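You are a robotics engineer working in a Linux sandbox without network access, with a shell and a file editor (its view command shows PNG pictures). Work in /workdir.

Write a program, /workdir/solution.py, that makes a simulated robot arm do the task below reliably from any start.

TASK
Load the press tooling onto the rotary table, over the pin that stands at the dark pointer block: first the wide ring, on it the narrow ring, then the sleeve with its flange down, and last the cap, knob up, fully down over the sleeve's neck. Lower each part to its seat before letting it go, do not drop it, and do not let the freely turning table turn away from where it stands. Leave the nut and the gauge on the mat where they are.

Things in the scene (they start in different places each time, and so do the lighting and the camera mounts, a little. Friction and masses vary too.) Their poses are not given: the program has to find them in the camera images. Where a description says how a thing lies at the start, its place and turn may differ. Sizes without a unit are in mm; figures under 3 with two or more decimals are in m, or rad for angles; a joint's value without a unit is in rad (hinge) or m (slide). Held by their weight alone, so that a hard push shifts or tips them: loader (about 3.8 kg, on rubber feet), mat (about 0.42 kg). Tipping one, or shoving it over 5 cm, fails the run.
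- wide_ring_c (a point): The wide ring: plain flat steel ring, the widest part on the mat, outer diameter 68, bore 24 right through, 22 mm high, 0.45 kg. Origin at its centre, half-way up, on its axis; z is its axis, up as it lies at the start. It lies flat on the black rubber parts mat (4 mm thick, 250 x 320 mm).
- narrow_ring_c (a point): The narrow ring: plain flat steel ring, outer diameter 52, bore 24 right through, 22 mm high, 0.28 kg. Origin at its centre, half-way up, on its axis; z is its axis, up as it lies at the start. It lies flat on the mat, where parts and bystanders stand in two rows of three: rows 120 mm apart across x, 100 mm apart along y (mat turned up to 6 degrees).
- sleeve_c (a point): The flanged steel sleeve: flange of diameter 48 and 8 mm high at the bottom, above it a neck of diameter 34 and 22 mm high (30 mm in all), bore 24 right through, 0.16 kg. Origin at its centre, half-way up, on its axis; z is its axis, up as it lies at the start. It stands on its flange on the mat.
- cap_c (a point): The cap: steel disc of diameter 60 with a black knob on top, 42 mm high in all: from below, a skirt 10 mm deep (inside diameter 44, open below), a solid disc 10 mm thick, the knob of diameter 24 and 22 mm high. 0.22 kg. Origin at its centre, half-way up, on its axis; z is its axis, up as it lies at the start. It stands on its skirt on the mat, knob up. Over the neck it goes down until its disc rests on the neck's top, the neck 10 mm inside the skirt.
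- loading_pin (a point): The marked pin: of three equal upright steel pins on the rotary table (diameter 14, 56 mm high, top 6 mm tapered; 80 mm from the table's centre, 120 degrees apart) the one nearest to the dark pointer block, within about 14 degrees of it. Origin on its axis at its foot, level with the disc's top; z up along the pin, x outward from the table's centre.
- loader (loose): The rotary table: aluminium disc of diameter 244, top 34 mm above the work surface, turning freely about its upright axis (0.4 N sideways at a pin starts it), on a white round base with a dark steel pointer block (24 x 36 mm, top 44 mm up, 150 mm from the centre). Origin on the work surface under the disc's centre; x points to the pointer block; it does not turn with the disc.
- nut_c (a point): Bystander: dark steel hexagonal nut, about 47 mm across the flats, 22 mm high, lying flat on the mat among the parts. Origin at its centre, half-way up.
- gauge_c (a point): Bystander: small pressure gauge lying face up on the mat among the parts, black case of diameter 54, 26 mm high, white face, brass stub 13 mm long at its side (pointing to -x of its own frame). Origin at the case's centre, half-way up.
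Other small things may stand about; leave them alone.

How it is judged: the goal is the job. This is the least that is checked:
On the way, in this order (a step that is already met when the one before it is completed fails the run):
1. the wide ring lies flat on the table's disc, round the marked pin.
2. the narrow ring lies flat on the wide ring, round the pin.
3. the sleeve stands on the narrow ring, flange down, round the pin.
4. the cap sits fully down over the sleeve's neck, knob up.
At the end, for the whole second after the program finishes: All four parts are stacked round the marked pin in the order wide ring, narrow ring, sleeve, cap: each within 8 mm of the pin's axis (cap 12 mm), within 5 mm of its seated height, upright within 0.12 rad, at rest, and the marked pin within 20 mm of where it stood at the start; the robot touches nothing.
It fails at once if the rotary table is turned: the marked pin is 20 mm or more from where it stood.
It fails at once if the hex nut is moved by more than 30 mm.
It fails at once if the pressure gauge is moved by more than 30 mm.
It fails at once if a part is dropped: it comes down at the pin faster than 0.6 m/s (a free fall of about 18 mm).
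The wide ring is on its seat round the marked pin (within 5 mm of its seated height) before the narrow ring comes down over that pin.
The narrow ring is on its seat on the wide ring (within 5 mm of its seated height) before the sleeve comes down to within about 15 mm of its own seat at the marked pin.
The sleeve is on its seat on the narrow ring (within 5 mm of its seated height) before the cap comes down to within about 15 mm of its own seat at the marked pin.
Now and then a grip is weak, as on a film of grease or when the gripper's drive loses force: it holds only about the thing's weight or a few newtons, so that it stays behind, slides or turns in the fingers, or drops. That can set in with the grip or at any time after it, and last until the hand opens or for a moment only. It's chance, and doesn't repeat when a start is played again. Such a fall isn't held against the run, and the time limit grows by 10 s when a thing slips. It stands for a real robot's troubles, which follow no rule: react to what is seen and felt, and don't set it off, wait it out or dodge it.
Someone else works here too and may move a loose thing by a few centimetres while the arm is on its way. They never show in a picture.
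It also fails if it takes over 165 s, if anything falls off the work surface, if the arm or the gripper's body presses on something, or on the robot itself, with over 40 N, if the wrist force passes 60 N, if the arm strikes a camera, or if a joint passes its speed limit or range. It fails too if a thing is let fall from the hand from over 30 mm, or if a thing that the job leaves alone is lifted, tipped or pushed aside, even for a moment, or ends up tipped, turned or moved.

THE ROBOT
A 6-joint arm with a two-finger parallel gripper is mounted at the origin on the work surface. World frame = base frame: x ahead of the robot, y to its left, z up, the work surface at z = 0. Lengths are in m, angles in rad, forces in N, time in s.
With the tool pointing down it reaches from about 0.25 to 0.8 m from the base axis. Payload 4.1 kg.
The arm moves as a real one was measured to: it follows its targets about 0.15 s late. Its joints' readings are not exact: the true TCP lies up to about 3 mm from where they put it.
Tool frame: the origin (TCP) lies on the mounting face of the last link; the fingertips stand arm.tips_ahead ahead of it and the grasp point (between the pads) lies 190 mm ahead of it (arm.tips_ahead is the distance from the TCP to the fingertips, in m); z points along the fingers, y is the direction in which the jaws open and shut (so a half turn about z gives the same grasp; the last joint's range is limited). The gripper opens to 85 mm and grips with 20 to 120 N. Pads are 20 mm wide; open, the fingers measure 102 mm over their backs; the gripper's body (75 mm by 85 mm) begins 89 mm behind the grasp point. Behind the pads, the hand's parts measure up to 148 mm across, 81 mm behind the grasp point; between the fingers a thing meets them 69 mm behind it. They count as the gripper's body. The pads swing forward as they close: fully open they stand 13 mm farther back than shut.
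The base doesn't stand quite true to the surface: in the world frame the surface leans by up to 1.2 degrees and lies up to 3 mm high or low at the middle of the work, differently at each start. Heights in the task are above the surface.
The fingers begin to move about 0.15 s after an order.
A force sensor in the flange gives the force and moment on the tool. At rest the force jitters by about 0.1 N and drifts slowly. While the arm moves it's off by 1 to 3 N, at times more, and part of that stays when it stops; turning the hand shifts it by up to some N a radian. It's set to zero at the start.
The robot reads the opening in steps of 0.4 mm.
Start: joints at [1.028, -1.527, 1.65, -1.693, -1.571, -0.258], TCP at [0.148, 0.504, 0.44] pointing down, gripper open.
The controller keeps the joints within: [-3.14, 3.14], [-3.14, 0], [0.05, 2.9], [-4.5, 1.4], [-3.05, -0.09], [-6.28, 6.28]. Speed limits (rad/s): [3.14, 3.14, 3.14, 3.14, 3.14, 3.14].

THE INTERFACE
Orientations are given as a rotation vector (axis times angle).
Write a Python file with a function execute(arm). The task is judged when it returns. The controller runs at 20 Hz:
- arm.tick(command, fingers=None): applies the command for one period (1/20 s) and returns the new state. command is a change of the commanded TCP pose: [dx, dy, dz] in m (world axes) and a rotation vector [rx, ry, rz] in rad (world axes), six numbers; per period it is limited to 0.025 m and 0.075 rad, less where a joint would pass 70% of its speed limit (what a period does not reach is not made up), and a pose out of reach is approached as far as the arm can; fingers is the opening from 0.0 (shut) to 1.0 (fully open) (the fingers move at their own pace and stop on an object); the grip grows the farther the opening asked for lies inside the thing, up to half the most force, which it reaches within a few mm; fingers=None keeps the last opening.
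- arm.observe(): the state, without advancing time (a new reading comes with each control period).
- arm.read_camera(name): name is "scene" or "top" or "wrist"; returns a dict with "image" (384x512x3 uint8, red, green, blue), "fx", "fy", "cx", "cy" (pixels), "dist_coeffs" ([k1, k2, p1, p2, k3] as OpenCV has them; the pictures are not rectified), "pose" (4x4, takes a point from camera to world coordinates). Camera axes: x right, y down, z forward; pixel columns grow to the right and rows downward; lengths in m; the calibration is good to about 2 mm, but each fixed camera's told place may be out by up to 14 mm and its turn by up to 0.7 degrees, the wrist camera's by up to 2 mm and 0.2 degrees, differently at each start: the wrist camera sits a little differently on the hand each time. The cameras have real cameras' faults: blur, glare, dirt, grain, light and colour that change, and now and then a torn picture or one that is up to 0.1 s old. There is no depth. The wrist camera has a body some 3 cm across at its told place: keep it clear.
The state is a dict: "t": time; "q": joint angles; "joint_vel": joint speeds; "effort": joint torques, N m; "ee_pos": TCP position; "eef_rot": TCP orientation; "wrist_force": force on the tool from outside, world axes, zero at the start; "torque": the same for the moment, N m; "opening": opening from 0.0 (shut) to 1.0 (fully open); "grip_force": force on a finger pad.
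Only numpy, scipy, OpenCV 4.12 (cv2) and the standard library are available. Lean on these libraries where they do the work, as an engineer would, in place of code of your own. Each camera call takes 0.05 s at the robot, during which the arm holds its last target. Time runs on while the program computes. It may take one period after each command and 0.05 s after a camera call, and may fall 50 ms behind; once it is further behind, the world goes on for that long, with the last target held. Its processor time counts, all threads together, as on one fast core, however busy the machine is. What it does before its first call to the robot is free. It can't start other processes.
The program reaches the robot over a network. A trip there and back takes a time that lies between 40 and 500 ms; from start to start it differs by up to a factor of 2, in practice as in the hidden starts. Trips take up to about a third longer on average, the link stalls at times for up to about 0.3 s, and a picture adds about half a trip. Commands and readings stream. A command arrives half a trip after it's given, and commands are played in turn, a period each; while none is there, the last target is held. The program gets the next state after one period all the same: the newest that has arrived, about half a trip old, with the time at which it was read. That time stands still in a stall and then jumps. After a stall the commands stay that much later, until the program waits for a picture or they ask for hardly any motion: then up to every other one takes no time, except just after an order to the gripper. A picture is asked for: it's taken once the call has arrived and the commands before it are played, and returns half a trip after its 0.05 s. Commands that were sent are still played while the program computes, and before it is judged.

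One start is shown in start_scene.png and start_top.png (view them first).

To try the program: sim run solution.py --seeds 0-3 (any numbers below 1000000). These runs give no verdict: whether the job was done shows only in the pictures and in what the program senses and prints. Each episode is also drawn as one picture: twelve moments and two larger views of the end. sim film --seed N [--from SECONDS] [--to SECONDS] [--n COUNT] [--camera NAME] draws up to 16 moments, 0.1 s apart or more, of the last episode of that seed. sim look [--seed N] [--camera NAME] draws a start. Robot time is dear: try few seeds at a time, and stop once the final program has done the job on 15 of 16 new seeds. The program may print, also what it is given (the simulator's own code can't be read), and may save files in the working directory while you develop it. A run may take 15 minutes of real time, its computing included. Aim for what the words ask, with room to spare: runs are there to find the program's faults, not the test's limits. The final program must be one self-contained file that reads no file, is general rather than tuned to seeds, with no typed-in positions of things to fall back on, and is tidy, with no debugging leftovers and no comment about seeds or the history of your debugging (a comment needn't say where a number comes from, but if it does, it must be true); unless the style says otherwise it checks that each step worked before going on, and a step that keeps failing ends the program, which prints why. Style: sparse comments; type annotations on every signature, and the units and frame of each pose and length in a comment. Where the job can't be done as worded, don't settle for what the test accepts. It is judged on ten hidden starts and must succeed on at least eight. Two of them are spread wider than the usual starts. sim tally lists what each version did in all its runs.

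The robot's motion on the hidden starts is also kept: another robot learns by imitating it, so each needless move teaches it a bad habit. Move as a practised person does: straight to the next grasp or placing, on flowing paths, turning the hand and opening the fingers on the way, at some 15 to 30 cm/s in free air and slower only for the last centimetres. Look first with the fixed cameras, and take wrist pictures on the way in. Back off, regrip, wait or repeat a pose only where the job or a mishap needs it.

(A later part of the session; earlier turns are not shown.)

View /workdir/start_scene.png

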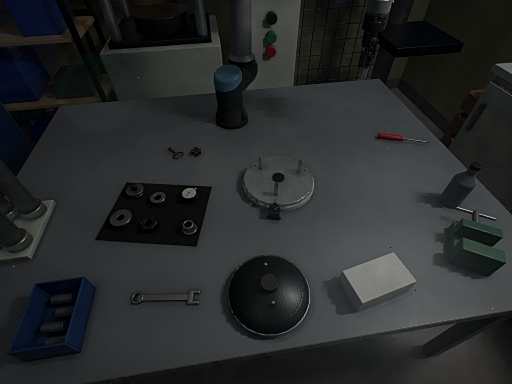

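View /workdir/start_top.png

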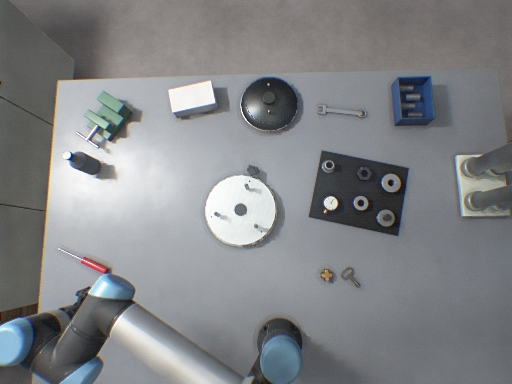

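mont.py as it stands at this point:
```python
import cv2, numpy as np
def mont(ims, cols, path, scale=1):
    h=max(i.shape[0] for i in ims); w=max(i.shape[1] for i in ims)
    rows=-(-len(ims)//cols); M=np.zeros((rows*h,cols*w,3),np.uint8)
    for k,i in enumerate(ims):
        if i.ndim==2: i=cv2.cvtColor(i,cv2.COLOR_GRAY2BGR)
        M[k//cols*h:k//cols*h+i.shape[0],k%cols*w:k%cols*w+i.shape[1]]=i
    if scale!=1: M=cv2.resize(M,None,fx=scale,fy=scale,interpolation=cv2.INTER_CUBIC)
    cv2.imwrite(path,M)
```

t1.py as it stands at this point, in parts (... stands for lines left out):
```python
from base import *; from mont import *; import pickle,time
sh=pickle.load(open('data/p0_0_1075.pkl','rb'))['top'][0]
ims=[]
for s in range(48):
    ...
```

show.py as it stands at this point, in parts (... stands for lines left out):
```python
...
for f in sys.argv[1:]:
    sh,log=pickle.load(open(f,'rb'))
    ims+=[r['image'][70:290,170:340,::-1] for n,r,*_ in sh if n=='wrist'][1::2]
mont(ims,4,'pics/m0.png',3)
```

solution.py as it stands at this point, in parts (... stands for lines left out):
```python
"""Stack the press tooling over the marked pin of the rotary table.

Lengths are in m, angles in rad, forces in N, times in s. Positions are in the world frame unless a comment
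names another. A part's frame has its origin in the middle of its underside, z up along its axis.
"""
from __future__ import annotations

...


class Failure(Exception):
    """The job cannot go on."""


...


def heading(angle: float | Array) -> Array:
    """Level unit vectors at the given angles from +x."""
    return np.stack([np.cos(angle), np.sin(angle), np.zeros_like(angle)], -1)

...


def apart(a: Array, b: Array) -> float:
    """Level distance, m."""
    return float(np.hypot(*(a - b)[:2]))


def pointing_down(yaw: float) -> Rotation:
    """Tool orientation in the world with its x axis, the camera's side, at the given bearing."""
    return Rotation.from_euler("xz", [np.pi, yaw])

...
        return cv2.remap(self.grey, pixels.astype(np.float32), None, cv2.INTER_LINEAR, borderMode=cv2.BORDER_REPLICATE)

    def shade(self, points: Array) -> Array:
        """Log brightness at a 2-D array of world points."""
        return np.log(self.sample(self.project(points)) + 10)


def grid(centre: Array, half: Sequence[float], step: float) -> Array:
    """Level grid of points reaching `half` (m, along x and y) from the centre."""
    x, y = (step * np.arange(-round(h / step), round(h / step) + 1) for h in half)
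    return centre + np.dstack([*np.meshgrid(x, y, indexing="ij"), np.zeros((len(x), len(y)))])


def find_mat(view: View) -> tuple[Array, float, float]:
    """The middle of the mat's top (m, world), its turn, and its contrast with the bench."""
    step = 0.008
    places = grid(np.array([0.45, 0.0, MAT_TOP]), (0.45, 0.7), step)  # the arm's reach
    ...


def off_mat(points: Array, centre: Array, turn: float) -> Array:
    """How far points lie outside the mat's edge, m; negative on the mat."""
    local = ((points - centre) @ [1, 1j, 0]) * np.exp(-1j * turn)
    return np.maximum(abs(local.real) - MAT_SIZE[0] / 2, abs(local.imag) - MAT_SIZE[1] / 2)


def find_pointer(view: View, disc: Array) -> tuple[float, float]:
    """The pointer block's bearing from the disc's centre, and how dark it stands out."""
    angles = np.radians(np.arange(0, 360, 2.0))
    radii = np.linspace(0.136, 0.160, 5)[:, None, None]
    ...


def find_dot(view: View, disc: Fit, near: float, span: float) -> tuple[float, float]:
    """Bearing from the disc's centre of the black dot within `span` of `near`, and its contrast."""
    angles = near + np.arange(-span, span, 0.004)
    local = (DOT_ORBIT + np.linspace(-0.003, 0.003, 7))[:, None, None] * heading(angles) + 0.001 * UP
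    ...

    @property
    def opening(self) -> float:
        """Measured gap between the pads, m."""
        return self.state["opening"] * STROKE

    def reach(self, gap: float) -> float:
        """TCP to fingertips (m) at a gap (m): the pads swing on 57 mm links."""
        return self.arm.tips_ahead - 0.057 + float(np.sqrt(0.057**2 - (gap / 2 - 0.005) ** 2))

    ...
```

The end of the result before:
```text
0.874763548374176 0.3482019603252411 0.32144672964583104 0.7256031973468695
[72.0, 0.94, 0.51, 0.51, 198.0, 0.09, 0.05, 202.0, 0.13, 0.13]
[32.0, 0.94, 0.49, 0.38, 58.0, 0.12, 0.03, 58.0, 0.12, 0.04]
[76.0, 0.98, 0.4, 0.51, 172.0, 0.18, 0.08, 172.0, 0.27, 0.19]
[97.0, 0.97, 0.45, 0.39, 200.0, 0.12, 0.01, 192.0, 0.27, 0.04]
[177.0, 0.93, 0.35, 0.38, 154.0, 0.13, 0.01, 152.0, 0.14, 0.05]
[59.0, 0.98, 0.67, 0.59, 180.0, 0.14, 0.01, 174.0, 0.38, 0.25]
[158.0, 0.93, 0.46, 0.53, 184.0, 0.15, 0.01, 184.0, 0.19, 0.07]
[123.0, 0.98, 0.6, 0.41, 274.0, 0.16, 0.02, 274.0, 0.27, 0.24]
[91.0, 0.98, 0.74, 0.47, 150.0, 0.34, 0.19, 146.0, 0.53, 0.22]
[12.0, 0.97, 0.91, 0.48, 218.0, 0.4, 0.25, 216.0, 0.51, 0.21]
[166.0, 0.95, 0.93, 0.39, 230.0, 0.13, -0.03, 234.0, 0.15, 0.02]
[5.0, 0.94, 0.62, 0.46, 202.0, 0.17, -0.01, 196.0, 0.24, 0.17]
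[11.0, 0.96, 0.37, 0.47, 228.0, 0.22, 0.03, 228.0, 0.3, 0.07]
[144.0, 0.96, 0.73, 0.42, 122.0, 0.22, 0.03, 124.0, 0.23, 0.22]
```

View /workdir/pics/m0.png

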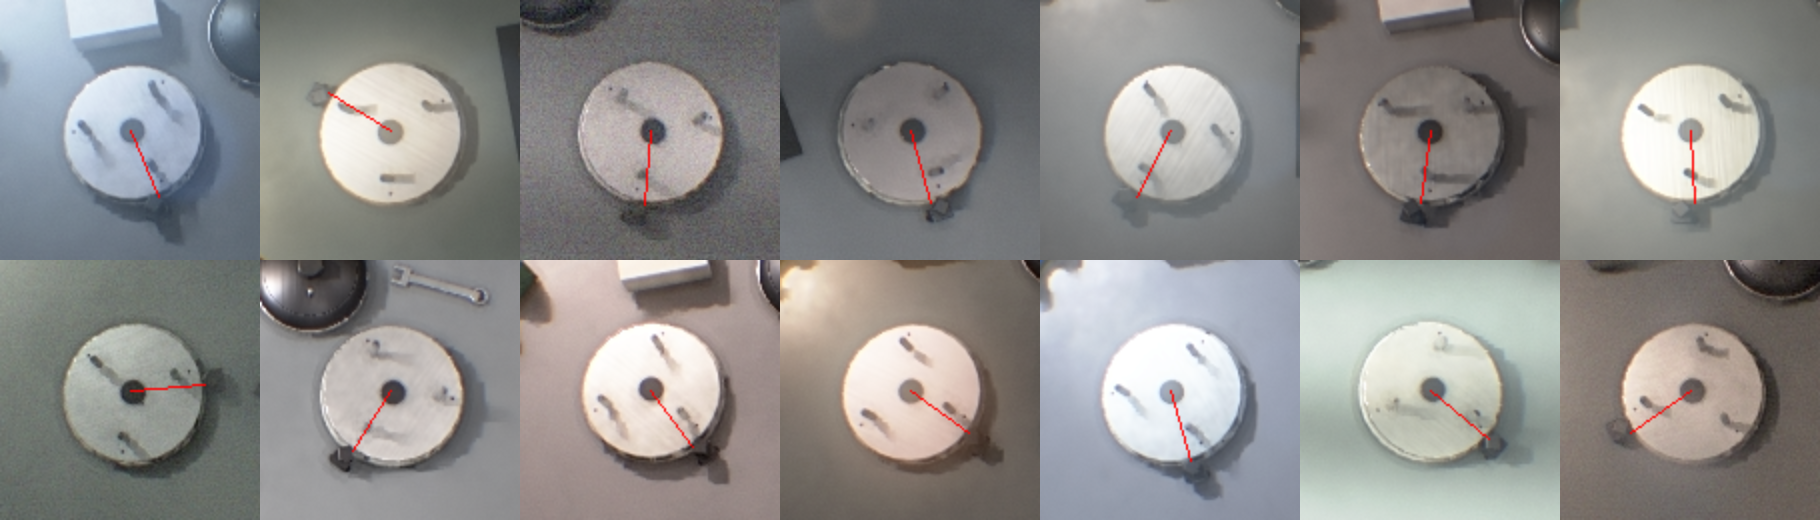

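```bash
cd /workdir; cat > solution.py <<'E'
"""Stack the press tooling over the marked pin of the rotary table.

Lengths are in m, angles in rad, forces in N, times in s. Positions are in the world frame unless a comment
names another. A thing's own frame has its origin in the middle of its underside, z up along its axis.
"""
from __future__ import annotations

from dataclasses import dataclass
from typing import Any, Callable, Sequence

import cv2
import numpy as np
from scipy.ndimage import uniform_filter1d
from scipy.optimize import least_squares
from scipy.spatial.transform import Rotation

cv2.setNumThreads(1)

Array = np.ndarray
# Radius and height (m, the thing's frame), and the contrast: 1 bright inside, -1 dark inside, 0 either.
Circle = tuple[float, float, int]
# Radius and height (m, the part's frame), middle and half span (degrees from the wrist camera's side).
Arc = tuple[float, float, float, float]
# A TCP point (m, world) and the speed on the way to it (m/s).
Leg = tuple[Array, float]

PERIOD = 0.05  # s
STROKE = 0.085  # m between the open pads
SQUEEZE = 0.003  # m that the pads are asked to go inside a part
TRAVEL = 0.28  # m/s in free air
UP = np.array([0.0, 0.0, 1.0])  # world
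WORK_MIDDLE, WORK_HALF = np.array([0.45, 0.0, 0.0]), (0.45, 0.7)  # m, world: the area in the arm's reach
MAT_SIZE, MAT_TOP = (0.25, 0.32), 0.004  # m along the mat's own x and y; m above the surface
MAT_CLEARANCE = 0.062  # m above the mat that clears everything on it
DISC_RADIUS, DISC_TOP = 0.122, 0.034  # m; m above the surface
DISC: tuple[Circle, ...] = ((0.1215, 0.0, 1), (0.022, 0.006, -1))  # rim and hub, from the middle of the disc's top
PIN_ORBIT, DOT_ORBIT = 0.080, 0.105  # m from the disc's axis; a black dot lies radially outside each pin
PIN_HEIGHT = 0.056  # m above the disc


class Failure(Exception):
    """The job cannot go on."""


class Mishap(Exception):
    """A step went wrong in a way that another try may mend."""


@dataclass(frozen=True)
class Thing:
    name: str
    radius: float  # m, footprint
    height: float  # m
    circles: tuple[Circle, ...]  # the edges seen from above
    arcs: tuple[Arc, ...] = ()  # the edges seen while it is held
    width: float = 0.0  # m between the pads when held
    tips: float = 0.0  # m, fingertips above its underside when held
    seat: float = 0.0  # m, its underside above the disc when seated


WIDE = Thing("wide ring", 0.034, 0.022, ((0.034, 0.022, 1), (0.012, 0.022, -1)),
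             ((0.034, 0.022, 0, 180), (0.012, 0.022, 0, 180), (0.034, 0, 0, 50), (0.012, 0, 180, 60)),
             width=0.068, tips=0.005, seat=0.0)
NARROW = Thing("narrow ring", 0.026, 0.022, ((0.026, 0.022, 1), (0.012, 0.022, -1)),
               ((0.026, 0.022, 0, 180), (0.012, 0.022, 0, 180), (0.026, 0, 0, 55), (0.012, 0, 180, 60)),
               width=0.052, tips=0.005, seat=0.022)
SLEEVE = Thing("sleeve", 0.024, 0.030, ((0.024, 0.008, 1), (0.017, 0.030, 1), (0.012, 0.030, -1)),
               ((0.017, 0.030, 0, 180), (0.012, 0.030, 0, 180), (0.024, 0.008, 0, 65), (0.024, 0, 0, 55),
                (0.012, 0, 180, 55)),
               width=0.034, tips=0.013, seat=0.044)
CAP = Thing("cap", 0.030, 0.042, ((0.030, 0.020, 1), (0.012, 0.042, -1)),
            ((0.030, 0.020, 0, 85), (0.030, 0.020, 180, 20), (0.030, 0, 0, 55), (0.012, 0.042, 0, 180)),
            width=0.024, tips=0.0255, seat=0.064)
GAUGE = Thing("gauge", 0.038, 0.026, ((0.0245, 0.026, 1),))
NUT = Thing("nut", 0.028, 0.022, ((0.025, 0.022, 1), (0.012, 0.022, -1)))
PARTS = (WIDE, NARROW, SLEEVE, CAP)


# ---------------------------------------------------------------- geometry

def heading(angle: float | Array) -> Array:
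    """Level unit vectors at the given angles from +x."""
    return np.stack([np.cos(angle), np.sin(angle), np.zeros_like(angle)], -1)


def bearing(vector: Array) -> float:
    return float(np.arctan2(vector[1], vector[0]))


def wrap(angle: float | Array) -> float | Array:
    return (angle + np.pi) % (2 * np.pi) - np.pi


def level(points: Array) -> Array:
    """Points as x + iy."""
    return points[..., 0] + 1j * points[..., 1]


def apart(a: Array, b: Array) -> float | Array:
    """Level distance, m."""
    return abs(level(a - b))


def at_height(point: Array, z: float) -> Array:
    return np.array([point[0], point[1], z])


def pointing_down(yaw: float) -> Rotation:
    """Tool orientation in the world with its x axis, the camera's side, at the given bearing."""
    return Rotation.from_euler("xz", [np.pi, yaw])


def grid(centre: Array, half: Sequence[float], step: float) -> Array:
    """Level grid of points reaching `half` (m, along x and y) from the centre."""
    x, y = (step * np.arange(-round(h / step), round(h / step) + 1) for h in half)
    return centre + np.dstack([*np.meshgrid(x, y, indexing="ij"), np.zeros((len(x), len(y)))])


def off_mat(points: Array, centre: Array, turn: float) -> Array:
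    """How far points lie outside the mat's edge, m; negative on the mat."""
    local = level(points - centre) * np.exp(-1j * turn)
    return np.maximum(abs(local.real) - MAT_SIZE[0] / 2, abs(local.imag) - MAT_SIZE[1] / 2)


class Surface:
    """The work surface's plane, fitted to the heights seen so far."""

    def __init__(self) -> None:
        self.rows = list(np.diag([1 / 0.003, 1 / 0.012, 1 / 0.012]))  # it starts out as about level at z = 0
        self.values = [0.0, 0.0, 0.0]
        self.plane = np.zeros(3)  # height at the middle of the work (m), slopes along x and y

    def note(self, point: Array, spread: float) -> None:
        """Add a point of the surface, its height good to `spread` (m)."""
        self.rows.append(np.r_[1, (point - WORK_MIDDLE)[:2]] / spread)
        self.values.append(point[2] / spread)
        self.plane = np.linalg.lstsq(np.array(self.rows), np.array(self.values), rcond=None)[0]

    def height(self, points: Array) -> float | Array:
        return self.plane[0] + (points - WORK_MIDDLE)[..., :2] @ self.plane[1:]


# ---------------------------------------------------------------- vision

class View:
    def __init__(self, arm: Any, camera: str) -> None:
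        shot = arm.read_camera(camera)
        self.on_wrist = camera == "wrist"
        self.pose = np.asarray(shot["pose"], float)  # camera to world, m
        self.focal = np.array([shot["fx"], shot["fy"]])
        self.centre = np.array([shot["cx"], shot["cy"]])
        self.distortion = np.asarray(shot["dist_coeffs"], float)
        grey = cv2.cvtColor(shot["image"], cv2.COLOR_RGB2GRAY).astype(np.float32)
        self.grey = cv2.GaussianBlur(grey, (0, 0), 0.6)

    def project(self, points: Array) -> Array:
        local = (points - self.pose[:3, 3]) @ self.pose[:3, :3]
        flat = local[..., :2] / np.maximum(local[..., 2:], 1e-3)
        if self.distortion.any():
            k1, k2, _, _, k3 = self.distortion
            r2 = np.minimum((flat * flat).sum(-1, keepdims=True), 1.0)
            flat = flat * (1 + r2 * (k1 + r2 * (k2 + r2 * k3)))
        return flat * self.focal + self.centre

    def sees(self, points: Array, holding: bool = False) -> Array:
        """Which points are in the picture and clear of the hand, which fills the bottom of a wrist picture."""
        u, v = np.moveaxis(self.project(points), -1, 0)
        rows, columns = self.grey.shape
        aside = abs(u - self.centre[0])
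        if self.on_wrist:
            rows = np.clip(150 + 0.8 * aside, 175, 235) if holding else np.where(aside < 45, 255, 235)
        return (u > 4) & (u < columns - 5) & (v > 4) & (v < rows - 5)

    def shade(self, points: Array) -> Array:
        """Log brightness at a 2-D array of world points."""
        return np.log(sample(self.grey, self.project(points)) + 10)


def sample(image: Array, pixels: Array) -> Array:
    return cv2.remap(image, pixels.astype(np.float32), None, cv2.INTER_LINEAR, borderMode=cv2.BORDER_REPLICATE)


def peak(scores: Array, places: Array) -> tuple[Array, float]:
    index = np.unravel_index(scores.argmax(), scores.shape)
    return places[index].copy(), float(scores[index])


def either_way(circles: Sequence[Circle]) -> tuple[Circle, ...]:
    """The outline for a background that may be brighter or darker than the thing."""
    return tuple((radius, height, 0) for radius, height, _ in circles)


def circle_scores(view: View, circles: Sequence[Circle], places: Array, step: float) -> Array:
    """How well an outline matches, up to 1, with its origin at each point of a grid `step` (m) apart."""
    total = np.zeros(places.shape[:2], np.float32)
    for radius, height, sign in circles:
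        shade = view.shade(places + height * UP)
        gx, gy = cv2.Sobel(shade, -1, 0, 1) / 8, cv2.Sobel(shade, -1, 1, 0) / 8
        slope = (gx + 1j * gy) / np.sqrt(gx * gx + gy * gy + (0.05 if sign else 0.02) ** 2)
        offsets = level(grid(np.zeros(3), [radius + 2 * step] * 2, step))
        band = np.exp(-2 * ((abs(offsets) - radius) / step) ** 2)
        outward = np.exp(1j * np.angle(offsets))
        image, kernel = (slope, -sign * outward) if sign else (slope * slope, outward * outward)
        kernel = (kernel * band / band.sum()).astype(np.complex64)
        total += cv2.filter2D(image.real, -1, kernel.real) + cv2.filter2D(image.imag, -1, kernel.imag)
    return total / len(circles)


@dataclass
class Fit:
    origin: Array  # m, world
    tilt: Rotation  # the thing's frame in the world
    support: float  # share of the outline that lies on an edge in the picture


def fit_outline(view: View, circles: Sequence[Circle], origin: Array, z_spread: float = 1e-6,
                tilt_spread: float = 1e-6) -> Fit:
    """Refine an upright pose on the picture's edges; its height (m) and tilt may change by about the spreads."""
    counts = [int(np.clip(1800 * c[0], 28, 120)) for c in circles]
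    outward = heading(np.concatenate([np.arange(n) * 2 * np.pi / n for n in counts]))
    radius, height, sign = np.repeat(np.array(circles), counts, axis=0).T
    points = radius[:, None] * outward + height[:, None] * UP
    # Unknowns: the origin, the tilt, and how far bright areas bleed (pixels).
    start = np.r_[origin, 0.0, 0.0, 0.0]
    spread = np.array([0.02, 0.02, z_spread, tilt_spread, tilt_spread, 0.3])

    def pixels(x: Array, shift: Array | float = 0.0) -> Array:
        return view.project(Rotation.from_rotvec([x[3], x[4], 0]).apply(points + shift) + x[:3])

    def misses(x: Array) -> Array:
        return ((pixels(x) - edges) * normals).sum(1) + x[5] * sign

    def residuals(scaled: Array) -> Array:
        return np.r_[weight * misses(start + scaled * spread), 0.5 * scaled]

    x, rows = start, np.arange(len(points))
    for reach in (3.5, 2.5, 1.5):  # pixels
        here = pixels(x)
        along = pixels(x, 1e-4 * np.cross(UP, outward)) - here
        normals = np.c_[-along[:, 1], along[:, 0]] / np.linalg.norm(along, axis=1, keepdims=True)
        steps = np.arange(-reach - 1, reach + 1.01, 0.25)
        profile = sample(view.grey, here[:, None] + steps[:, None] * normals[:, None])
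        drop = profile[:, :-4] - profile[:, 4:]
        drop = np.where(sign[:, None] == 0, abs(drop), drop * sign[:, None])
        before, mid, after, steps = drop[:, :-2], drop[:, 1:-1], drop[:, 2:], steps[3:-3]
        peaks = np.maximum(mid, 0) * (mid >= before) * (mid >= after)
        best = (peaks * np.exp(-0.5 * (steps / reach) ** 2)).argmax(1)
        fine = 0.5 * (before - after) / np.minimum(before - 2 * mid + after, -1e-6)
        edges = here + (steps[best] + 0.25 * np.clip(fine[rows, best], -0.5, 0.5))[:, None] * normals
        contrast = peaks[rows, best] / (profile.mean(1) + 10)
        weight = contrast / np.hypot(contrast, 0.06)
        x = start + spread * least_squares(residuals, (x - start) / spread, loss="cauchy", f_scale=0.5, max_nfev=6).x
    support = np.mean((abs(misses(x)) < 0.7) & (weight > 0.4))
    return Fit(x[:3], Rotation.from_rotvec([x[3], x[4], 0]), float(support))


def find_mat(view: View) -> tuple[Array, float, float]:
    """The middle of the mat's top (m, world), its turn, and its contrast with the bench."""
    step = 0.008
    places = grid(WORK_MIDDLE + MAT_TOP * UP, WORK_HALF, step)
    shade = view.shade(places)
    found = []
    for turn in np.radians(np.arange(-90, 90, 6)):
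        beyond = off_mat(grid(np.zeros(3), (0.224, 0.224), step), np.zeros(3), turn)
        outer, inner = (beyond > 0) & (beyond < 0.02), (beyond < 0) & (beyond > -0.02)
        kernel = (outer / outer.sum() - inner / inner.sum()).astype(np.float32)
        found.append((*peak(cv2.filter2D(shade, -1, kernel), places), turn))
    centre, contrast, turn = max(found, key=lambda f: f[1])
    return centre, turn, contrast


def find_disc(view: View, centre: Array, half: Sequence[float], step: float) -> tuple[Array, float]:
    """The middle of the disc's top (m, world) within `half` (m) of `centre`, and its score."""
    places = grid(centre, np.add(half, DISC_RADIUS), step)
    rim = circle_scores(view, either_way(DISC[:1]), places, step)
    hub = circle_scores(view, DISC[1:], places, step)
    return peak((2 * rim + hub) / 3, places)


BEARINGS = np.radians(np.arange(0, 360, 2.0))


def pointer_evidence(view: View, disc: Array) -> tuple[Array, Array]:
    """For each of BEARINGS from the disc's centre: how much darker than either side it is there, and if it is seen."""
    track = disc + 0.01 * UP + np.linspace(0.136, 0.160, 5)[:, None, None] * heading(BEARINGS)
    shade = uniform_filter1d(view.shade(track).mean(0), 5, mode="wrap")
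    seen = uniform_filter1d(view.sees(track, holding=True).mean(0), 21, mode="wrap") > 0.99
    return np.minimum(np.roll(shade, 8), np.roll(shade, -8)) - shade, seen


def find_dot(view: View, disc: Fit, near: float, span: float) -> tuple[float, float]:
    """Bearing from the disc's centre of the black dot within `span` of `near`, and its contrast."""
    angles = near + np.arange(-span, span, 0.004)
    local = (DOT_ORBIT + np.linspace(-0.002, 0.002, 5))[:, None, None] * heading(angles) + 0.001 * UP
    places = disc.origin + local @ disc.tilt.as_matrix().T
    inside = np.mean([view.shade(places + 0.001 * heading(a)) for a in np.arange(4) * np.pi / 2], axis=0)
    around = np.sort([view.shade(places + 0.005 * heading(a)) for a in np.arange(8) * np.pi / 4], axis=0)
    contrast = ((around[:4].mean(0) - inside) * view.sees(places, holding=True)).max(0)
    return float(angles[contrast.argmax()]), float(contrast.max())


def thing_scores(view: View, things: Sequence[Thing], places: Array, allowed: Array, step: float) -> dict[Thing, Array]:
    """Score maps for things on the black mat: their outlines, weighed by how bright and how hollow they look."""
    shade = view.shade(places + 0.022 * UP)
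    face, middle = (cv2.blur(shade, (round(size / step) | 1,) * 2) for size in (0.04, 0.014))
    dark, bright = np.percentile(face[allowed], [25, 100])
    steel = np.clip(4 * (face - dark) / (bright - dark + 1e-6), 0, 1)
    weights = {NUT: 0.87 - 0.3 * steel, GAUGE: 0.9 * np.clip(1 + 2 * (middle - face), 0, 1)}
    return {t: circle_scores(view, t.circles, places, step) * weights.get(t, 0.6 + 0.4 * steel) * allowed
            for t in things}


def assign(scores: dict[Thing, Array], places: Array) -> dict[Thing, tuple[Array, float]]:
    """Place and score of each thing, the surest first, no two in one spot."""
    found: dict[Thing, tuple[Array, float]] = {}
    while scores:
        thing = max(scores, key=lambda t: scores[t].max())
        found[thing] = peak(scores.pop(thing), places)
        free = apart(places, found[thing][0]) > 0.04
        scores = {t: score * free for t, score in scores.items()}
    return found


def held_scores(view: View, part: Thing, origins: Array, yaw: float, tilt: float) -> Array:
    """How well the held part's edges match at each origin (m, world), turned by `tilt` about the jaws' axis."""
    shade = np.log(view.grey + 10)
    slope = (cv2.Sobel(shade, -1, 1, 0) + 1j * cv2.Sobel(shade, -1, 0, 1)) / 8
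    tensor = cv2.GaussianBlur(np.dstack([(slope**2).real, (slope**2).imag, abs(slope) ** 2]), (0, 0), 0.6)
    points, tangents = [], []
    for radius, height, middle, half in part.arcs:
        outward = heading(np.radians(middle + half * np.linspace(-1, 1, int(9 * radius * half) + 4)))
        points.append(radius * outward + height * UP)
        tangents.append(np.cross(UP, outward))
    turn, pivot = Rotation.from_euler("yz", [tilt, yaw]), (part.tips + 0.008) * UP
    edge = origins[:, None] + pivot + turn.apply(np.concatenate(points) - pivot)
    along = level(view.project(edge[0] + 1e-4 * turn.apply(np.concatenate(tangents))) - view.project(edge[0]))
    across = -((along / abs(along)) ** 2)
    seen = sample(tensor, view.project(edge))
    return ((seen[..., 0] * across.real + seen[..., 1] * across.imag) / (seen[..., 2] + 0.03**2)).mean(1)


# ---------------------------------------------------------------- motion

class Hand:
    def __init__(self, arm: Any) -> None:
        self.arm = arm
        self.state = arm.observe()
        self.position = np.array(self.state["ee_pos"], float)  # m, world: the commanded TCP
        self.rotation = Rotation.from_rotvec(self.state["eef_rot"])  # world: the commanded tool frame
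        self.stride = np.zeros(3)  # m, world: the last period's move
        self.gap = STROKE  # m, asked of the fingers

    @property
    def yaw(self) -> float:
        return bearing(self.rotation.apply([1, 0, 0]))

    @property
    def opening(self) -> float:
        """Measured gap between the pads, m."""
        return self.state["opening"] * STROKE

    def empty(self) -> bool:
        return self.state["grip_force"] < 0.5 and self.opening < self.gap + 0.0008

    def reach(self, gap: float) -> float:
        """TCP to fingertips (m) at a gap (m): the pads swing on 57 mm links."""
        return self.arm.tips_ahead - 0.057 + float(np.sqrt(0.057**2 - (gap / 2 - 0.005) ** 2))

    def step(self, position: Array | None = None, rotation: Rotation | None = None) -> None:
        position = self.position if position is None else position
        rotation = self.rotation if rotation is None else rotation
        self.stride = position - self.position
        command = np.r_[self.stride, (rotation * self.rotation.inv()).as_rotvec()]
        self.state = self.arm.tick(command, self.gap / STROKE)
        self.position, self.rotation = position, rotation

    def move(self, legs: Sequence[Leg], yaw: float | None = None, gap: float | None = None, during: slice = slice(None),
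             blend: float = 0.6, stop: Callable[[], bool] | None = None) -> bool:
        """Flow through the legs, corners rounded over `blend` s; False if `stop` ended the move.

        The hand turns to `yaw`, and the fingers go to `gap` (m), on the legs `during`.
        """
        first = self.rotation
        turn = ((first if yaw is None else pointing_down(yaw)) * first.inv()).as_rotvec()
        points = np.array([self.position] + [point for point, _ in legs])
        spans = np.linalg.norm(np.diff(points, axis=0), axis=1) / [speed for _, speed in legs] + 1e-6
        spans[during] *= max(1.0, np.linalg.norm(turn) / 1.2 / spans[during].sum())
        shares = np.zeros(len(legs))
        shares[during] = spans[during] / spans[during].sum()
        knots, values = np.r_[0, np.cumsum(spans)], np.c_[points, np.r_[0, np.cumsum(shares)]]
        window = np.hanning(round(blend / PERIOD) + 1)[1:-1]
        times = PERIOD * np.arange(2 - len(window), np.ceil(knots[-1] / PERIOD) + len(window))
        path = [np.convolve(np.interp(times, knots, v), window / window.sum(), "valid") for v in values.T]
        for row in np.transpose(path):
            if gap is not None and row[3] > 0.1:
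                self.gap = gap
            self.step(row[:3], Rotation.from_rotvec(turn * row[3]) * first)
            if stop is not None and stop():
                return False
        return True

    def brake(self) -> None:
        for share in (0.8, 0.7, 0.6, 0.4):
            self.step(self.position + share * self.stride)

    def lower(self, legs: Sequence[Leg], near: float = -np.inf, blend: float = 0.45, yaw: float | None = None,
              stop: Callable[[], bool] | None = None) -> bool:
        """Move down until something pushes back, and rest there; True if it did.

        Below the TCP height `near` (m) the legs are slow, and a light touch counts.
        """
        forces: list[float] = []
        touched = False

        def ended() -> bool:
            nonlocal touched
            forces.append(self.state["wrist_force"][2])
            limit = 3.0 if self.state["ee_pos"][2] < near else 9.0
            touched = len(forces) > 6 and forces[-1] - np.median(forces[-14:-4]) > limit
            return touched or (stop is not None and stop())

        if self.move(legs, yaw, during=slice(0, 1), blend=blend, stop=ended) and near > -np.inf:
            for _ in range(7):
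                self.step()
                if ended():
                    break
        if touched:
            height = self.state["ee_pos"][2]
            while abs(height - self.position[2]) > 1e-6:
                self.step(self.position + np.clip(height - self.position[2], -0.01, 0.01) * UP)
        return touched

    def grip(self, width: float) -> bool:
        """Close gently on a part (m), rising as the squeezed pads swing forward; True if it is between them."""
        start, wide = self.position, self.gap
        for share in np.linspace(1, 0, 8)[1:]:
            self.gap = width - SQUEEZE + (wide - width + SQUEEZE) * share**1.7
            self.step(start + (0.0003 + self.reach(min(self.gap, width)) - self.reach(width)) * (1 - share) * UP)
        for _ in range(24):
            if self.state["grip_force"] > 10 and abs(self.opening - width) < 0.004:
                return True
            self.step()
        return False

    def release(self, width: float) -> None:
        """Let go of a part (m)."""
        self.gap = min(width + 0.016, STROKE)
        for _ in range(40):
            self.step()
            if self.opening > width + 0.001 and self.state["grip_force"] < 0.5:
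                return
        raise Failure("the fingers do not open")

    def look(self) -> View:
        """A wrist picture, once the lagging arm has arrived."""
        for _ in range(2):
            self.step()
        view = View(self.arm, "wrist")
        self.state = self.arm.observe()
        return view


# ---------------------------------------------------------------- the job

class Job:
    def __init__(self, arm: Any) -> None:
        self.arm, self.hand, self.surface = arm, Hand(arm), Surface()
        self.things: dict[Thing, Array] = {}  # m, world: where the things not yet stacked were last seen
        self.strays: set[Thing] = set()  # parts that left the fingers on the way
        self.stack: list[Thing] = []
        self.mat, self.mat_turn = np.zeros(3), 0.0  # m, world: the middle of the mat's top; its turn
        self.disc = np.zeros(3)  # m, world: the middle of the disc's top
        self.pointer = np.zeros(len(BEARINGS))  # the top camera's evidence
        self.angle = 0.0  # the marked pin's bearing from the disc's centre
        self.pin_seen = False
        self.yaw = 0.0  # the hand's bearing for loading

    @property
    def pin(self) -> Array:
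        """The marked pin's foot, m, world."""
        return self.disc + PIN_ORBIT * heading(self.angle)

    @property
    def summit(self) -> float:
        """Height (m, world) of the highest thing on the disc."""
        return self.disc[2] + max([PIN_HEIGHT] + [part.seat + part.height for part in self.stack])

    def survey(self) -> None:
        for _ in range(4):
            view = View(self.arm, "top")
            self.disc, disc_score = find_disc(view, WORK_MIDDLE + DISC_TOP * UP, (0.33, 0.55), 0.004)
            self.mat, self.mat_turn, contrast = find_mat(view)
            places = grid(self.mat, (0.22, 0.22), 0.002)
            on_mat = off_mat(places, self.mat, self.mat_turn) < 0
            found = assign(thing_scores(view, (*PARTS, GAUGE, NUT), places, on_mat, 0.002), places)
            self.pointer = pointer_evidence(view, self.disc)[0]
            print("DBG top", round(disc_score, 2), round(contrast, 2), self.pointer.max().round(2), {t.name: round(f[1], 2) for t, f in found.items()})
            if disc_score > 0.55 and contrast > 0.2 and found[WIDE][1] > 0.55:
                self.things = {thing: place for thing, (place, _) in found.items()}
                self.aim(float(BEARINGS[self.pointer.argmax()]))
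                return
        raise Failure("the top camera does not show the rotary table and the mat with the parts")

    def aim(self, angle: float) -> None:
        """Set the pin's bearing, and a yaw with the camera leading and the fingers clear of the pointer."""
        self.angle = angle
        yaws = bearing(self.pin - self.mat) + np.radians(np.arange(-65, 66, 5))
        yaws = yaws[abs(np.cos(yaws - angle)) > np.cos(np.radians(45))]
        self.yaw = float(yaws[abs(wrap(yaws - self.hand.yaw)).argmin()])

    def floor(self, points: Array) -> float | Array:
        """Height (m, world) at which a thing would lie at each point."""
        on_mat = off_mat(points, self.mat, self.mat_turn) < 0.01
        return np.where(apart(points, self.disc) < DISC_RADIUS, self.disc[2], self.surface.height(points) + MAT_TOP * on_mat)

    def travel(self, goal: Array, below: float, yaw: float, gap: float | None = None,
               stop: Callable[[], bool] | None = None) -> bool:
        """Take the TCP to `goal` over whatever stands between; the hand's load ends `below` (m) under the TCP."""
        start = self.hand.position
        line = np.linspace(start, goal, 40)
        over_disc = apart(line, self.disc) < 0.16
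        lowest = below + np.where(over_disc, self.summit + 0.022, self.surface.height(line) + MAT_TOP + MAT_CLEARANCE)
        line[0, 2], line[-1, 2] = max(start[2], lowest[0]), max(goal[2], lowest[-1])
        line[:, 2] = np.maximum(np.linspace(line[0, 2], line[-1, 2], len(line)), lowest)
        edges = np.flatnonzero(over_disc[1:] != over_disc[:-1])
        corners = [i + int(over_disc[i + 1]) for i in edges]
        legs = [(line[0], 0.18), *((line[i], TRAVEL) for i in (*corners, -1)), (goal, 0.18)]
        return self.hand.move(legs, yaw, gap, slice(1, -1), stop=stop)

    def grasp_yaw(self, part: Thing, gap: float, wish: float) -> float:
        """The yaw nearest to `wish` at which the fingers, `gap` (m) apart, clear the part's neighbours."""
        place = self.things[part]
        obstacles = [(p, t.radius) for t, p in self.things.items() if t is not part]
        obstacles += [(self.disc + PIN_ORBIT * heading(self.angle + k * 2 * np.pi / 3), 0.012) for k in range(3)]
        obstacles += [(self.disc + 0.15 * heading(BEARINGS[self.pointer.argmax()]), 0.03)]
        obstacles += [(self.pin, WIDE.radius + 0.005)] * bool(self.stack)
        obstacles += [(self.disc, 0.022 if apart(place, self.disc) < DISC_RADIUS else 0.13)]
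        yaws = wish + np.radians(np.arange(-90, 91, 5))
        room = np.full(len(yaws), 0.012)
        for centre, radius in obstacles:
            local = level(centre - place) * np.exp(-1j * yaws)
            beyond = np.maximum([abs(local.real) - 0.011, abs(abs(local.imag) - gap / 2 - 0.006) - 0.006], 0)
            room = np.minimum(room, np.hypot(*beyond) - radius)
        return float(yaws[(room - 0.003 * abs(yaws - wish)).argmax()])

    def spot(self, view: View, part: Thing, half: float) -> bool:
        """Update the things seen within `half` (m) of where the part is expected; True if it is among them."""
        step = 0.002
        places = grid(self.things[part], (half, half), step)
        places[..., 2] = self.floor(places)
        allowed = view.sees(places + 0.022 * UP)
        if not allowed.any():
            return False
        scores = thing_scores(view, list(self.things), places, allowed, step)
        if part in self.strays:
            allowed &= apart(places, self.disc) > 0.012
            allowed &= (apart(places, self.pin) > 0.03) | (not self.stack)
            loose = circle_scores(view, either_way(part.circles), places, step)
            scores[part] = np.maximum(scores[part], 0.15 + loose) * allowed
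        scores = {t: s - 0.1 * np.minimum(apart(places, self.things[t]) / 0.06, 1) for t, s in scores.items()}
        found = assign(scores, places)
        print("DBG spot", {t.name: (round(f[1], 2), round(float(apart(f[0], self.things[t])), 3)) for t, f in found.items()})
        if part is WIDE and part not in self.strays and found[part][1] > 0.58:
            # The top camera's error is much the same for everything it placed.
            shift = at_height(found[part][0] - self.things[part], 0.0)
            self.things = {t: p + shift for t, p in self.things.items()}
            self.mat = self.mat + shift
        self.things.update({t: place for t, (place, score) in found.items() if score > 0.58})
        return found[part][1] > 0.58

    def search(self, part: Thing) -> None:
        """Look for a part from higher up."""
        hand = self.hand
        centre = self.things[part]
        for ahead, height in ((-0.04, 0.36), (-0.16, 0.42)):  # m along the tool's x; m, TCP above the floor
            self.travel(centre + ahead * heading(hand.yaw) + height * UP, hand.reach(0.0), hand.yaw)
            if self.spot(hand.look(), part, 0.3):
                return
        raise Failure(f"the {part.name} is not to be seen lying right way up")

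    def approach(self, part: Thing, gap: float) -> Array:
        """Bring the open hand over the part and return its origin (m, world) as seen from there."""
        hand = self.hand
        for _ in range(5):
            place = at_height(self.things[part], self.floor(self.things[part]))
            hover = place + (MAT_CLEARANCE + hand.reach(gap)) * UP
            self.travel(hover, hand.reach(gap), self.grasp_yaw(part, gap, self.yaw), gap)
            view = hand.look()
            if not (self.spot(view, part, 0.13) or self.spot(view := hand.look(), part, 0.24)):
                self.search(part)
                continue
            stray = part in self.strays
            circles = either_way(part.circles) if stray else part.circles
            fit = fit_outline(view, circles, self.things[part], 1e-6 if stray else 0.01)
            shift = apart(fit.origin, place)
            print("DBG pick", part.name, (fit.origin - place).round(4), round(fit.support, 2))
            if shift > 0.05 or (shift > 0.012 and fit.support < 0.7):
                continue
            if not stray:
                self.surface.note(fit.origin - MAT_TOP * UP, 0.001 if part in (WIDE, NARROW) else 0.003)
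                fit = fit_outline(view, circles, at_height(fit.origin, self.surface.height(fit.origin) + MAT_TOP))
            self.things[part] = fit.origin
            return fit.origin
        raise Failure(f"the {part.name} cannot be located well enough to grasp it")

    def pick(self, part: Thing) -> float:
        """Grasp the part; returns how far its underside is below the TCP, m."""
        hand = self.hand
        gap = min(part.width + 0.022, STROKE)
        origin = self.approach(part, gap)
        grasp = origin + (part.tips + hand.reach(part.width)) * UP
        above = at_height(grasp, min(hand.position[2], grasp[2] + 0.04))
        if hand.lower([(above, 0.12), (grasp, 0.09)], yaw=self.grasp_yaw(part, gap, hand.yaw)):
            raise Mishap(f"the fingers met something on the way down to the {part.name}")
        if not hand.grip(part.width):
            hand.release(part.width)
            raise Mishap(f"no firm grip on the {part.name}")
        return hand.position[2] - origin[2]

    def lose(self, part: Thing) -> Mishap:
        """Note where the part left the fingers."""
        self.things[part] = at_height(self.hand.state["ee_pos"], self.mat[2])
        self.strays.add(part)
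        self.hand.brake()
        return Mishap(f"the {part.name} slipped out of the fingers")

    def see_pin(self, view: View) -> bool:
        """Update the table and its marked pin from a wrist picture; True if they are sure and near the hand."""
        heights = (0.0,) if self.pin_seen else (-0.007, 0.0, 0.007)  # m
        guess, score = max((find_disc(view, self.disc + z * UP, (0.07, 0.07), 0.003) for z in heights), key=lambda f: f[1])
        disc = fit_outline(view, DISC, guess, 0.01, 0.008)
        print("DBG disc", (disc.origin - self.disc).round(4), round(score, 2), round(disc.support, 2))
        if disc.support < 0.3:
            return False
        expected, moved = self.pin, apart(disc.origin, self.disc) > 0.004
        self.disc = disc.origin
        if not self.pin_seen:
            evidence, seen = pointer_evidence(view, self.disc)
            self.pointer = np.where(seen, (self.pointer + evidence) / 2, self.pointer)
            if abs(wrap(BEARINGS[self.pointer.argmax()] - self.angle)) > 0.5:
                self.aim(float(BEARINGS[self.pointer.argmax()]))
                return False
        if not self.stack:
            angle, contrast = find_dot(view, disc, self.angle, 0.55)
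            print("DBG dot", round(angle - self.angle, 3), round(contrast, 2))
            if contrast < 0.08:
                return False
            self.angle = angle
        else:
            top = self.stack[-1]
            stack = self.see_stacked(view, top, 0.03 if moved else 0.012)
            if stack is None:
                return False
            if moved or apart(stack, self.pin) > 0.007:
                self.angle = bearing(stack - self.disc)
        if not self.pin_seen:
            self.surface.note(self.disc - DISC_TOP * UP, 0.002)
        self.pin_seen = True
        return apart(self.pin, expected) < 0.06

    def see_stacked(self, view: View, part: Thing, within: float) -> Array | None:
        """The part's origin (m, world) if it is seen on its seat, `within` (m) of the pin."""
        seat, circles = self.pin + part.seat * UP, either_way(part.circles)
        places = grid(seat, [within + part.radius + 0.004] * 2, 0.001)
        scores = circle_scores(view, circles, places, 0.001)
        origin, score = peak(scores * (apart(places, seat) < within), places)
        print("DBG stack", part.name, (origin - seat).round(4), round(score, 2))
        return origin if score > 0.15 else None

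    def see_held(self, view: View, part: Thing, hang: float) -> tuple[Array, float]:
        """The held part's origin from the TCP (m, world axes), and its turn in the fingers."""
        hand = self.hand
        tcp = hand.position
        sideways, sag = np.meshgrid(np.arange(-0.004, 0.0041, 0.0005), np.arange(-0.003, 0.0181, 0.001))
        offsets = sideways.reshape(-1, 1) * heading(hand.yaw + np.pi / 2) - (hang + sag.reshape(-1, 1)) * UP
        tilts = np.radians([0, -30, -15, 15, 30])
        scores = np.array([held_scores(view, part, tcp + offsets, hand.yaw, tilt) for tilt in tilts])
        print("DBG held", scores.max(1).round(2), sideways.flat[scores[0].argmax()].round(4), sag.flat[scores[0].argmax()].round(4), scores[0].reshape(sag.shape)[3].max().round(2))
        scores[1:] -= 0.12
        scores[:, abs(sag.ravel()) > 1e-4] -= 0.05
        tilt, best = np.unravel_index(scores.argmax(), scores.shape)
        return offsets[best], float(tilts[tilt])

    def set_down(self, part: Thing, hang: float) -> None:
        """Put a part that has turned in the fingers back where it came from."""
        hand = self.hand
        rest = self.things[part] + hang * UP
        if not self.travel(rest + MAT_CLEARANCE * UP, hang, hand.yaw, stop=hand.empty):
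            raise self.lose(part)
        hand.lower([(rest + 0.03 * UP, 0.08), (rest - 0.004 * UP, 0.008)], rest[2] + 0.03, stop=hand.empty)
        hand.release(part.width)
        self.strays.add(part)

    def place(self, part: Thing, hang: float) -> None:
        """Carry the part, its underside `hang` (m) below the TCP, to its seat and let it go."""
        hand = self.hand
        source = hand.position
        for attempt in range(5):
            # From here the wrist camera looks down on the pin, past the part.
            side = np.clip(wrap(bearing(self.pin - source) - self.yaw), -0.6, 0.6)
            watch = self.pin - (0.07 + 0.015 * attempt) * heading(self.yaw + side)
            if not self.travel(at_height(watch, self.summit + 0.026 + hang), hang, self.yaw, stop=hand.empty):
                raise self.lose(part)
            view = hand.look()
            if hand.empty():
                raise self.lose(part)
            if not self.see_pin(view):
                continue
            offset, tilt = self.see_held(view, part, hang)
            if tilt:
                self.set_down(part, hang)
                raise Mishap(f"the {part.name} turned in the fingers")
            goal = self.pin + part.seat * UP - offset
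            above = at_height(goal, self.summit + 0.016 - offset[2])
            legs = [(above, 0.16), (goal + 0.014 * UP, 0.07), (goal + 0.0035 * UP, 0.03), (goal - 0.009 * UP, 0.006)]
            touched = hand.lower(legs, goal[2] + 0.007, 0.5, stop=hand.empty)
            print("DBG seat", touched, (hand.position - goal).round(4), self.pin)
            if hand.empty():
                raise self.lose(part)
            if touched and hand.position[2] - goal[2] < 0.006:
                hand.release(part.width)
                return
            print(f"The {part.name} did not meet its seat where expected; looking again.")
        raise Failure(f"the {part.name} cannot be brought to its seat: the pin is not seen, or something is in the way")

    def fell_on_seat(self, part: Thing) -> bool:
        """Whether a part that slipped out over the pin went down to its seat."""
        hand = self.hand
        if part not in self.strays or apart(self.things[part], self.pin) > 0.015:
            return False
        gap = min(part.width + 0.022, STROKE)
        hand.release(part.width)
        self.travel(at_height(self.pin, self.summit + 0.045 + hand.reach(gap)), hand.reach(gap), self.yaw, gap)
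        return self.see_stacked(hand.look(), part, 0.008) is not None

    def load(self, part: Thing) -> None:
        for _ in range(5):
            try:
                self.place(part, self.pick(part))
                return
            except Mishap as mishap:
                print(f"Mishap at {self.hand.state['t']:.1f} s: {mishap}.")
                if self.fell_on_seat(part):
                    return
        raise Failure(f"loading the {part.name} keeps going wrong")

    def run(self) -> None:
        self.survey()
        for part in PARTS:
            self.load(part)
            del self.things[part]
            self.stack.append(part)
        hand = self.hand
        hand.move([(at_height(hand.position, self.summit + 0.04 + hand.reach(0.0)), 0.16)])
        if self.see_stacked(hand.look(), CAP, 0.012) is None:
            raise Failure("the cap is not seen on the stack")
        print("All four parts are stacked over the marked pin.")


def execute(arm: Any) -> None:
    try:
        Job(arm).run()
    except Failure as failure:
        print(f"Stopped: {failure}.")
E
cat > t10.py <<'E'
from solution import *; import pickle,time,io,contextlib
sh=pickle.load(open('data/p0_0_1075.pkl','rb')); 
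class A:
    tips_ahead=.2085
    def observe(s): return sh['s']
    def read_camera(s,n): return dict(sh['top'][0],image=cv2.imread(f'looks/top_{s.k}.png')[...,::-1].copy())
from mont import *
rows=[]
for k in range(200):
    a=A(); a.k=k; j=Job(a); b=io.StringIO(); t=time.time()
    with contextlib.redirect_stdout(b): j.survey()
    t=time.time()-t
    L=b.getvalue(); d=eval(L[L.index('{'):].splitlines()[0]); v=View(a,'top'); im=cv2.imread(f'looks/top_{k}.png')
    u0=v.project(j.mat).astype(int)-60; im=cv2.resize(im[u0[1]:u0[1]+120,u0[0]:u0[0]+120],None,fx=2,fy=2,interpolation=cv2.INTER_CUBIC)
    for q,x in j.things.items():
        u=((v.project(x+.02*UP)-u0)*2).astype(int); cv2.putText(im,{'nut':'h'}.get(q.name,q.name[0].upper()),(int(u[0])+12,int(u[1])-8),0,.5,(0,255,255),1); cv2.circle(im,tuple(u.tolist()),1,(0,0,255),-1)
    rows.append((min(d.values()),k,L.strip(),t,im,float(L.split()[2])))
print('disc min',min(r[5] for r in rows))
rows.sort(key=lambda r:r[0])
for r in rows[:16]: print(r[1:4])
mont([r[4] for r in rows[:16]],8,'pics/m0.png')
E
python t10.py
```

View /workdir/pics/m0.png

```text
disc min 0.68
(88, "DBG top 0.94 0.52 0.37 {'wide ring': 0.94, 'narrow ring': 0.93, 'gauge': 0.88, 'cap': 0.84, 'sleeve': 0.81, 'nut': 0.24}", 0.3045539855957031)
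(43, "DBG top 0.86 0.88 0.84 {'narrow ring': 0.99, 'wide ring': 0.98, 'cap': 0.89, 'gauge': 0.89, 'nut': 0.68, 'sleeve': 0.46}", 0.2600102424621582)
(158, "DBG top 0.95 0.46 0.14 {'wide ring': 0.97, 'narrow ring': 0.97, 'gauge': 0.88, 'cap': 0.87, 'sleeve': 0.8, 'nut': 0.46}", 0.30875444412231445)
(150, "DBG top 0.8 0.5 0.22 {'wide ring': 0.96, 'narrow ring': 0.96, 'cap': 0.89, 'gauge': 0.88, 'sleeve': 0.71, 'nut': 0.47}", 0.3197503089904785)
(177, "DBG top 0.95 0.35 0.13 {'wide ring': 0.94, 'narrow ring': 0.94, 'gauge': 0.88, 'cap': 0.82, 'sleeve': 0.74, 'nut': 0.47}", 0.3068728446960449)
(187, "DBG top 0.74 0.67 0.52 {'narrow ring': 0.97, 'wide ring': 0.97, 'gauge': 0.89, 'cap': 0.87, 'sleeve': 0.7, 'nut': 0.47}", 0.29070353507995605)
(145, "DBG top 0.89 0.65 0.74 {'narrow ring': 0.98, 'wide ring': 0.97, 'cap': 0.94, 'gauge': 0.88, 'sleeve': 0.77, 'nut': 0.51}", 0.3217029571533203)
(186, "DBG top 0.92 0.82 0.53 {'wide ring': 0.98, 'narrow ring': 0.98, 'cap': 0.93, 'gauge': 0.89, 'sleeve': 0.81, 'nut': 0.54}", 0.2926020622253418)
(59, "DBG top 0.77 0.67 0.14 {'wide ring': 0.97, 'narrow ring': 0.96, 'cap': 0.93, 'gauge': 0.88, 'sleeve': 0.85, 'nut': 0.55}", 0.2998943328857422)
(69, "DBG top 0.82 0.83 0.62 {'narrow ring': 0.98, 'wide ring': 0.98, 'cap': 0.95, 'gauge': 0.89, 'sleeve': 0.86, 'nut': 0.55}", 0.20764708518981934)
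(97, "DBG top 0.81 0.45 0.12 {'wide ring': 0.96, 'narrow ring': 0.96, 'cap': 0.91, 'gauge': 0.88, 'sleeve': 0.73, 'nut': 0.55}", 0.2240278720855713)
(140, "DBG top 0.94 0.8 0.57 {'narrow ring': 0.99, 'wide ring': 0.99, 'cap': 0.91, 'gauge': 0.88, 'sleeve': 0.82, 'nut': 0.55}", 0.3298964500427246)
(115, "DBG top 0.84 0.57 0.44 {'narrow ring': 0.97, 'wide ring': 0.96, 'gauge': 0.87, 'cap': 0.85, 'sleeve': 0.84, 'nut': 0.56}", 0.21967077255249023)
(129, "DBG top 0.88 0.75 0.4 {'narrow ring': 0.97, 'wide ring': 0.96, 'cap': 0.92, 'gauge': 0.89, 'sleeve': 0.87, 'nut': 0.58}", 0.3051280975341797)
(179, "DBG top 0.9 0.71 0.42 {'wide ring': 0.98, 'narrow ring': 0.98, 'cap': 0.94, 'gauge': 0.88, 'sleeve': 0.77, 'nut': 0.58}", 0.31385350227355957)
(72, "DBG top 0.94 0.51 0.09 {'narrow ring': 0.95, 'wide ring': 0.93, 'gauge': 0.88, 'cap': 0.85, 'sleeve': 0.81, 'nut': 0.59}", 0.2526204586029053)
```

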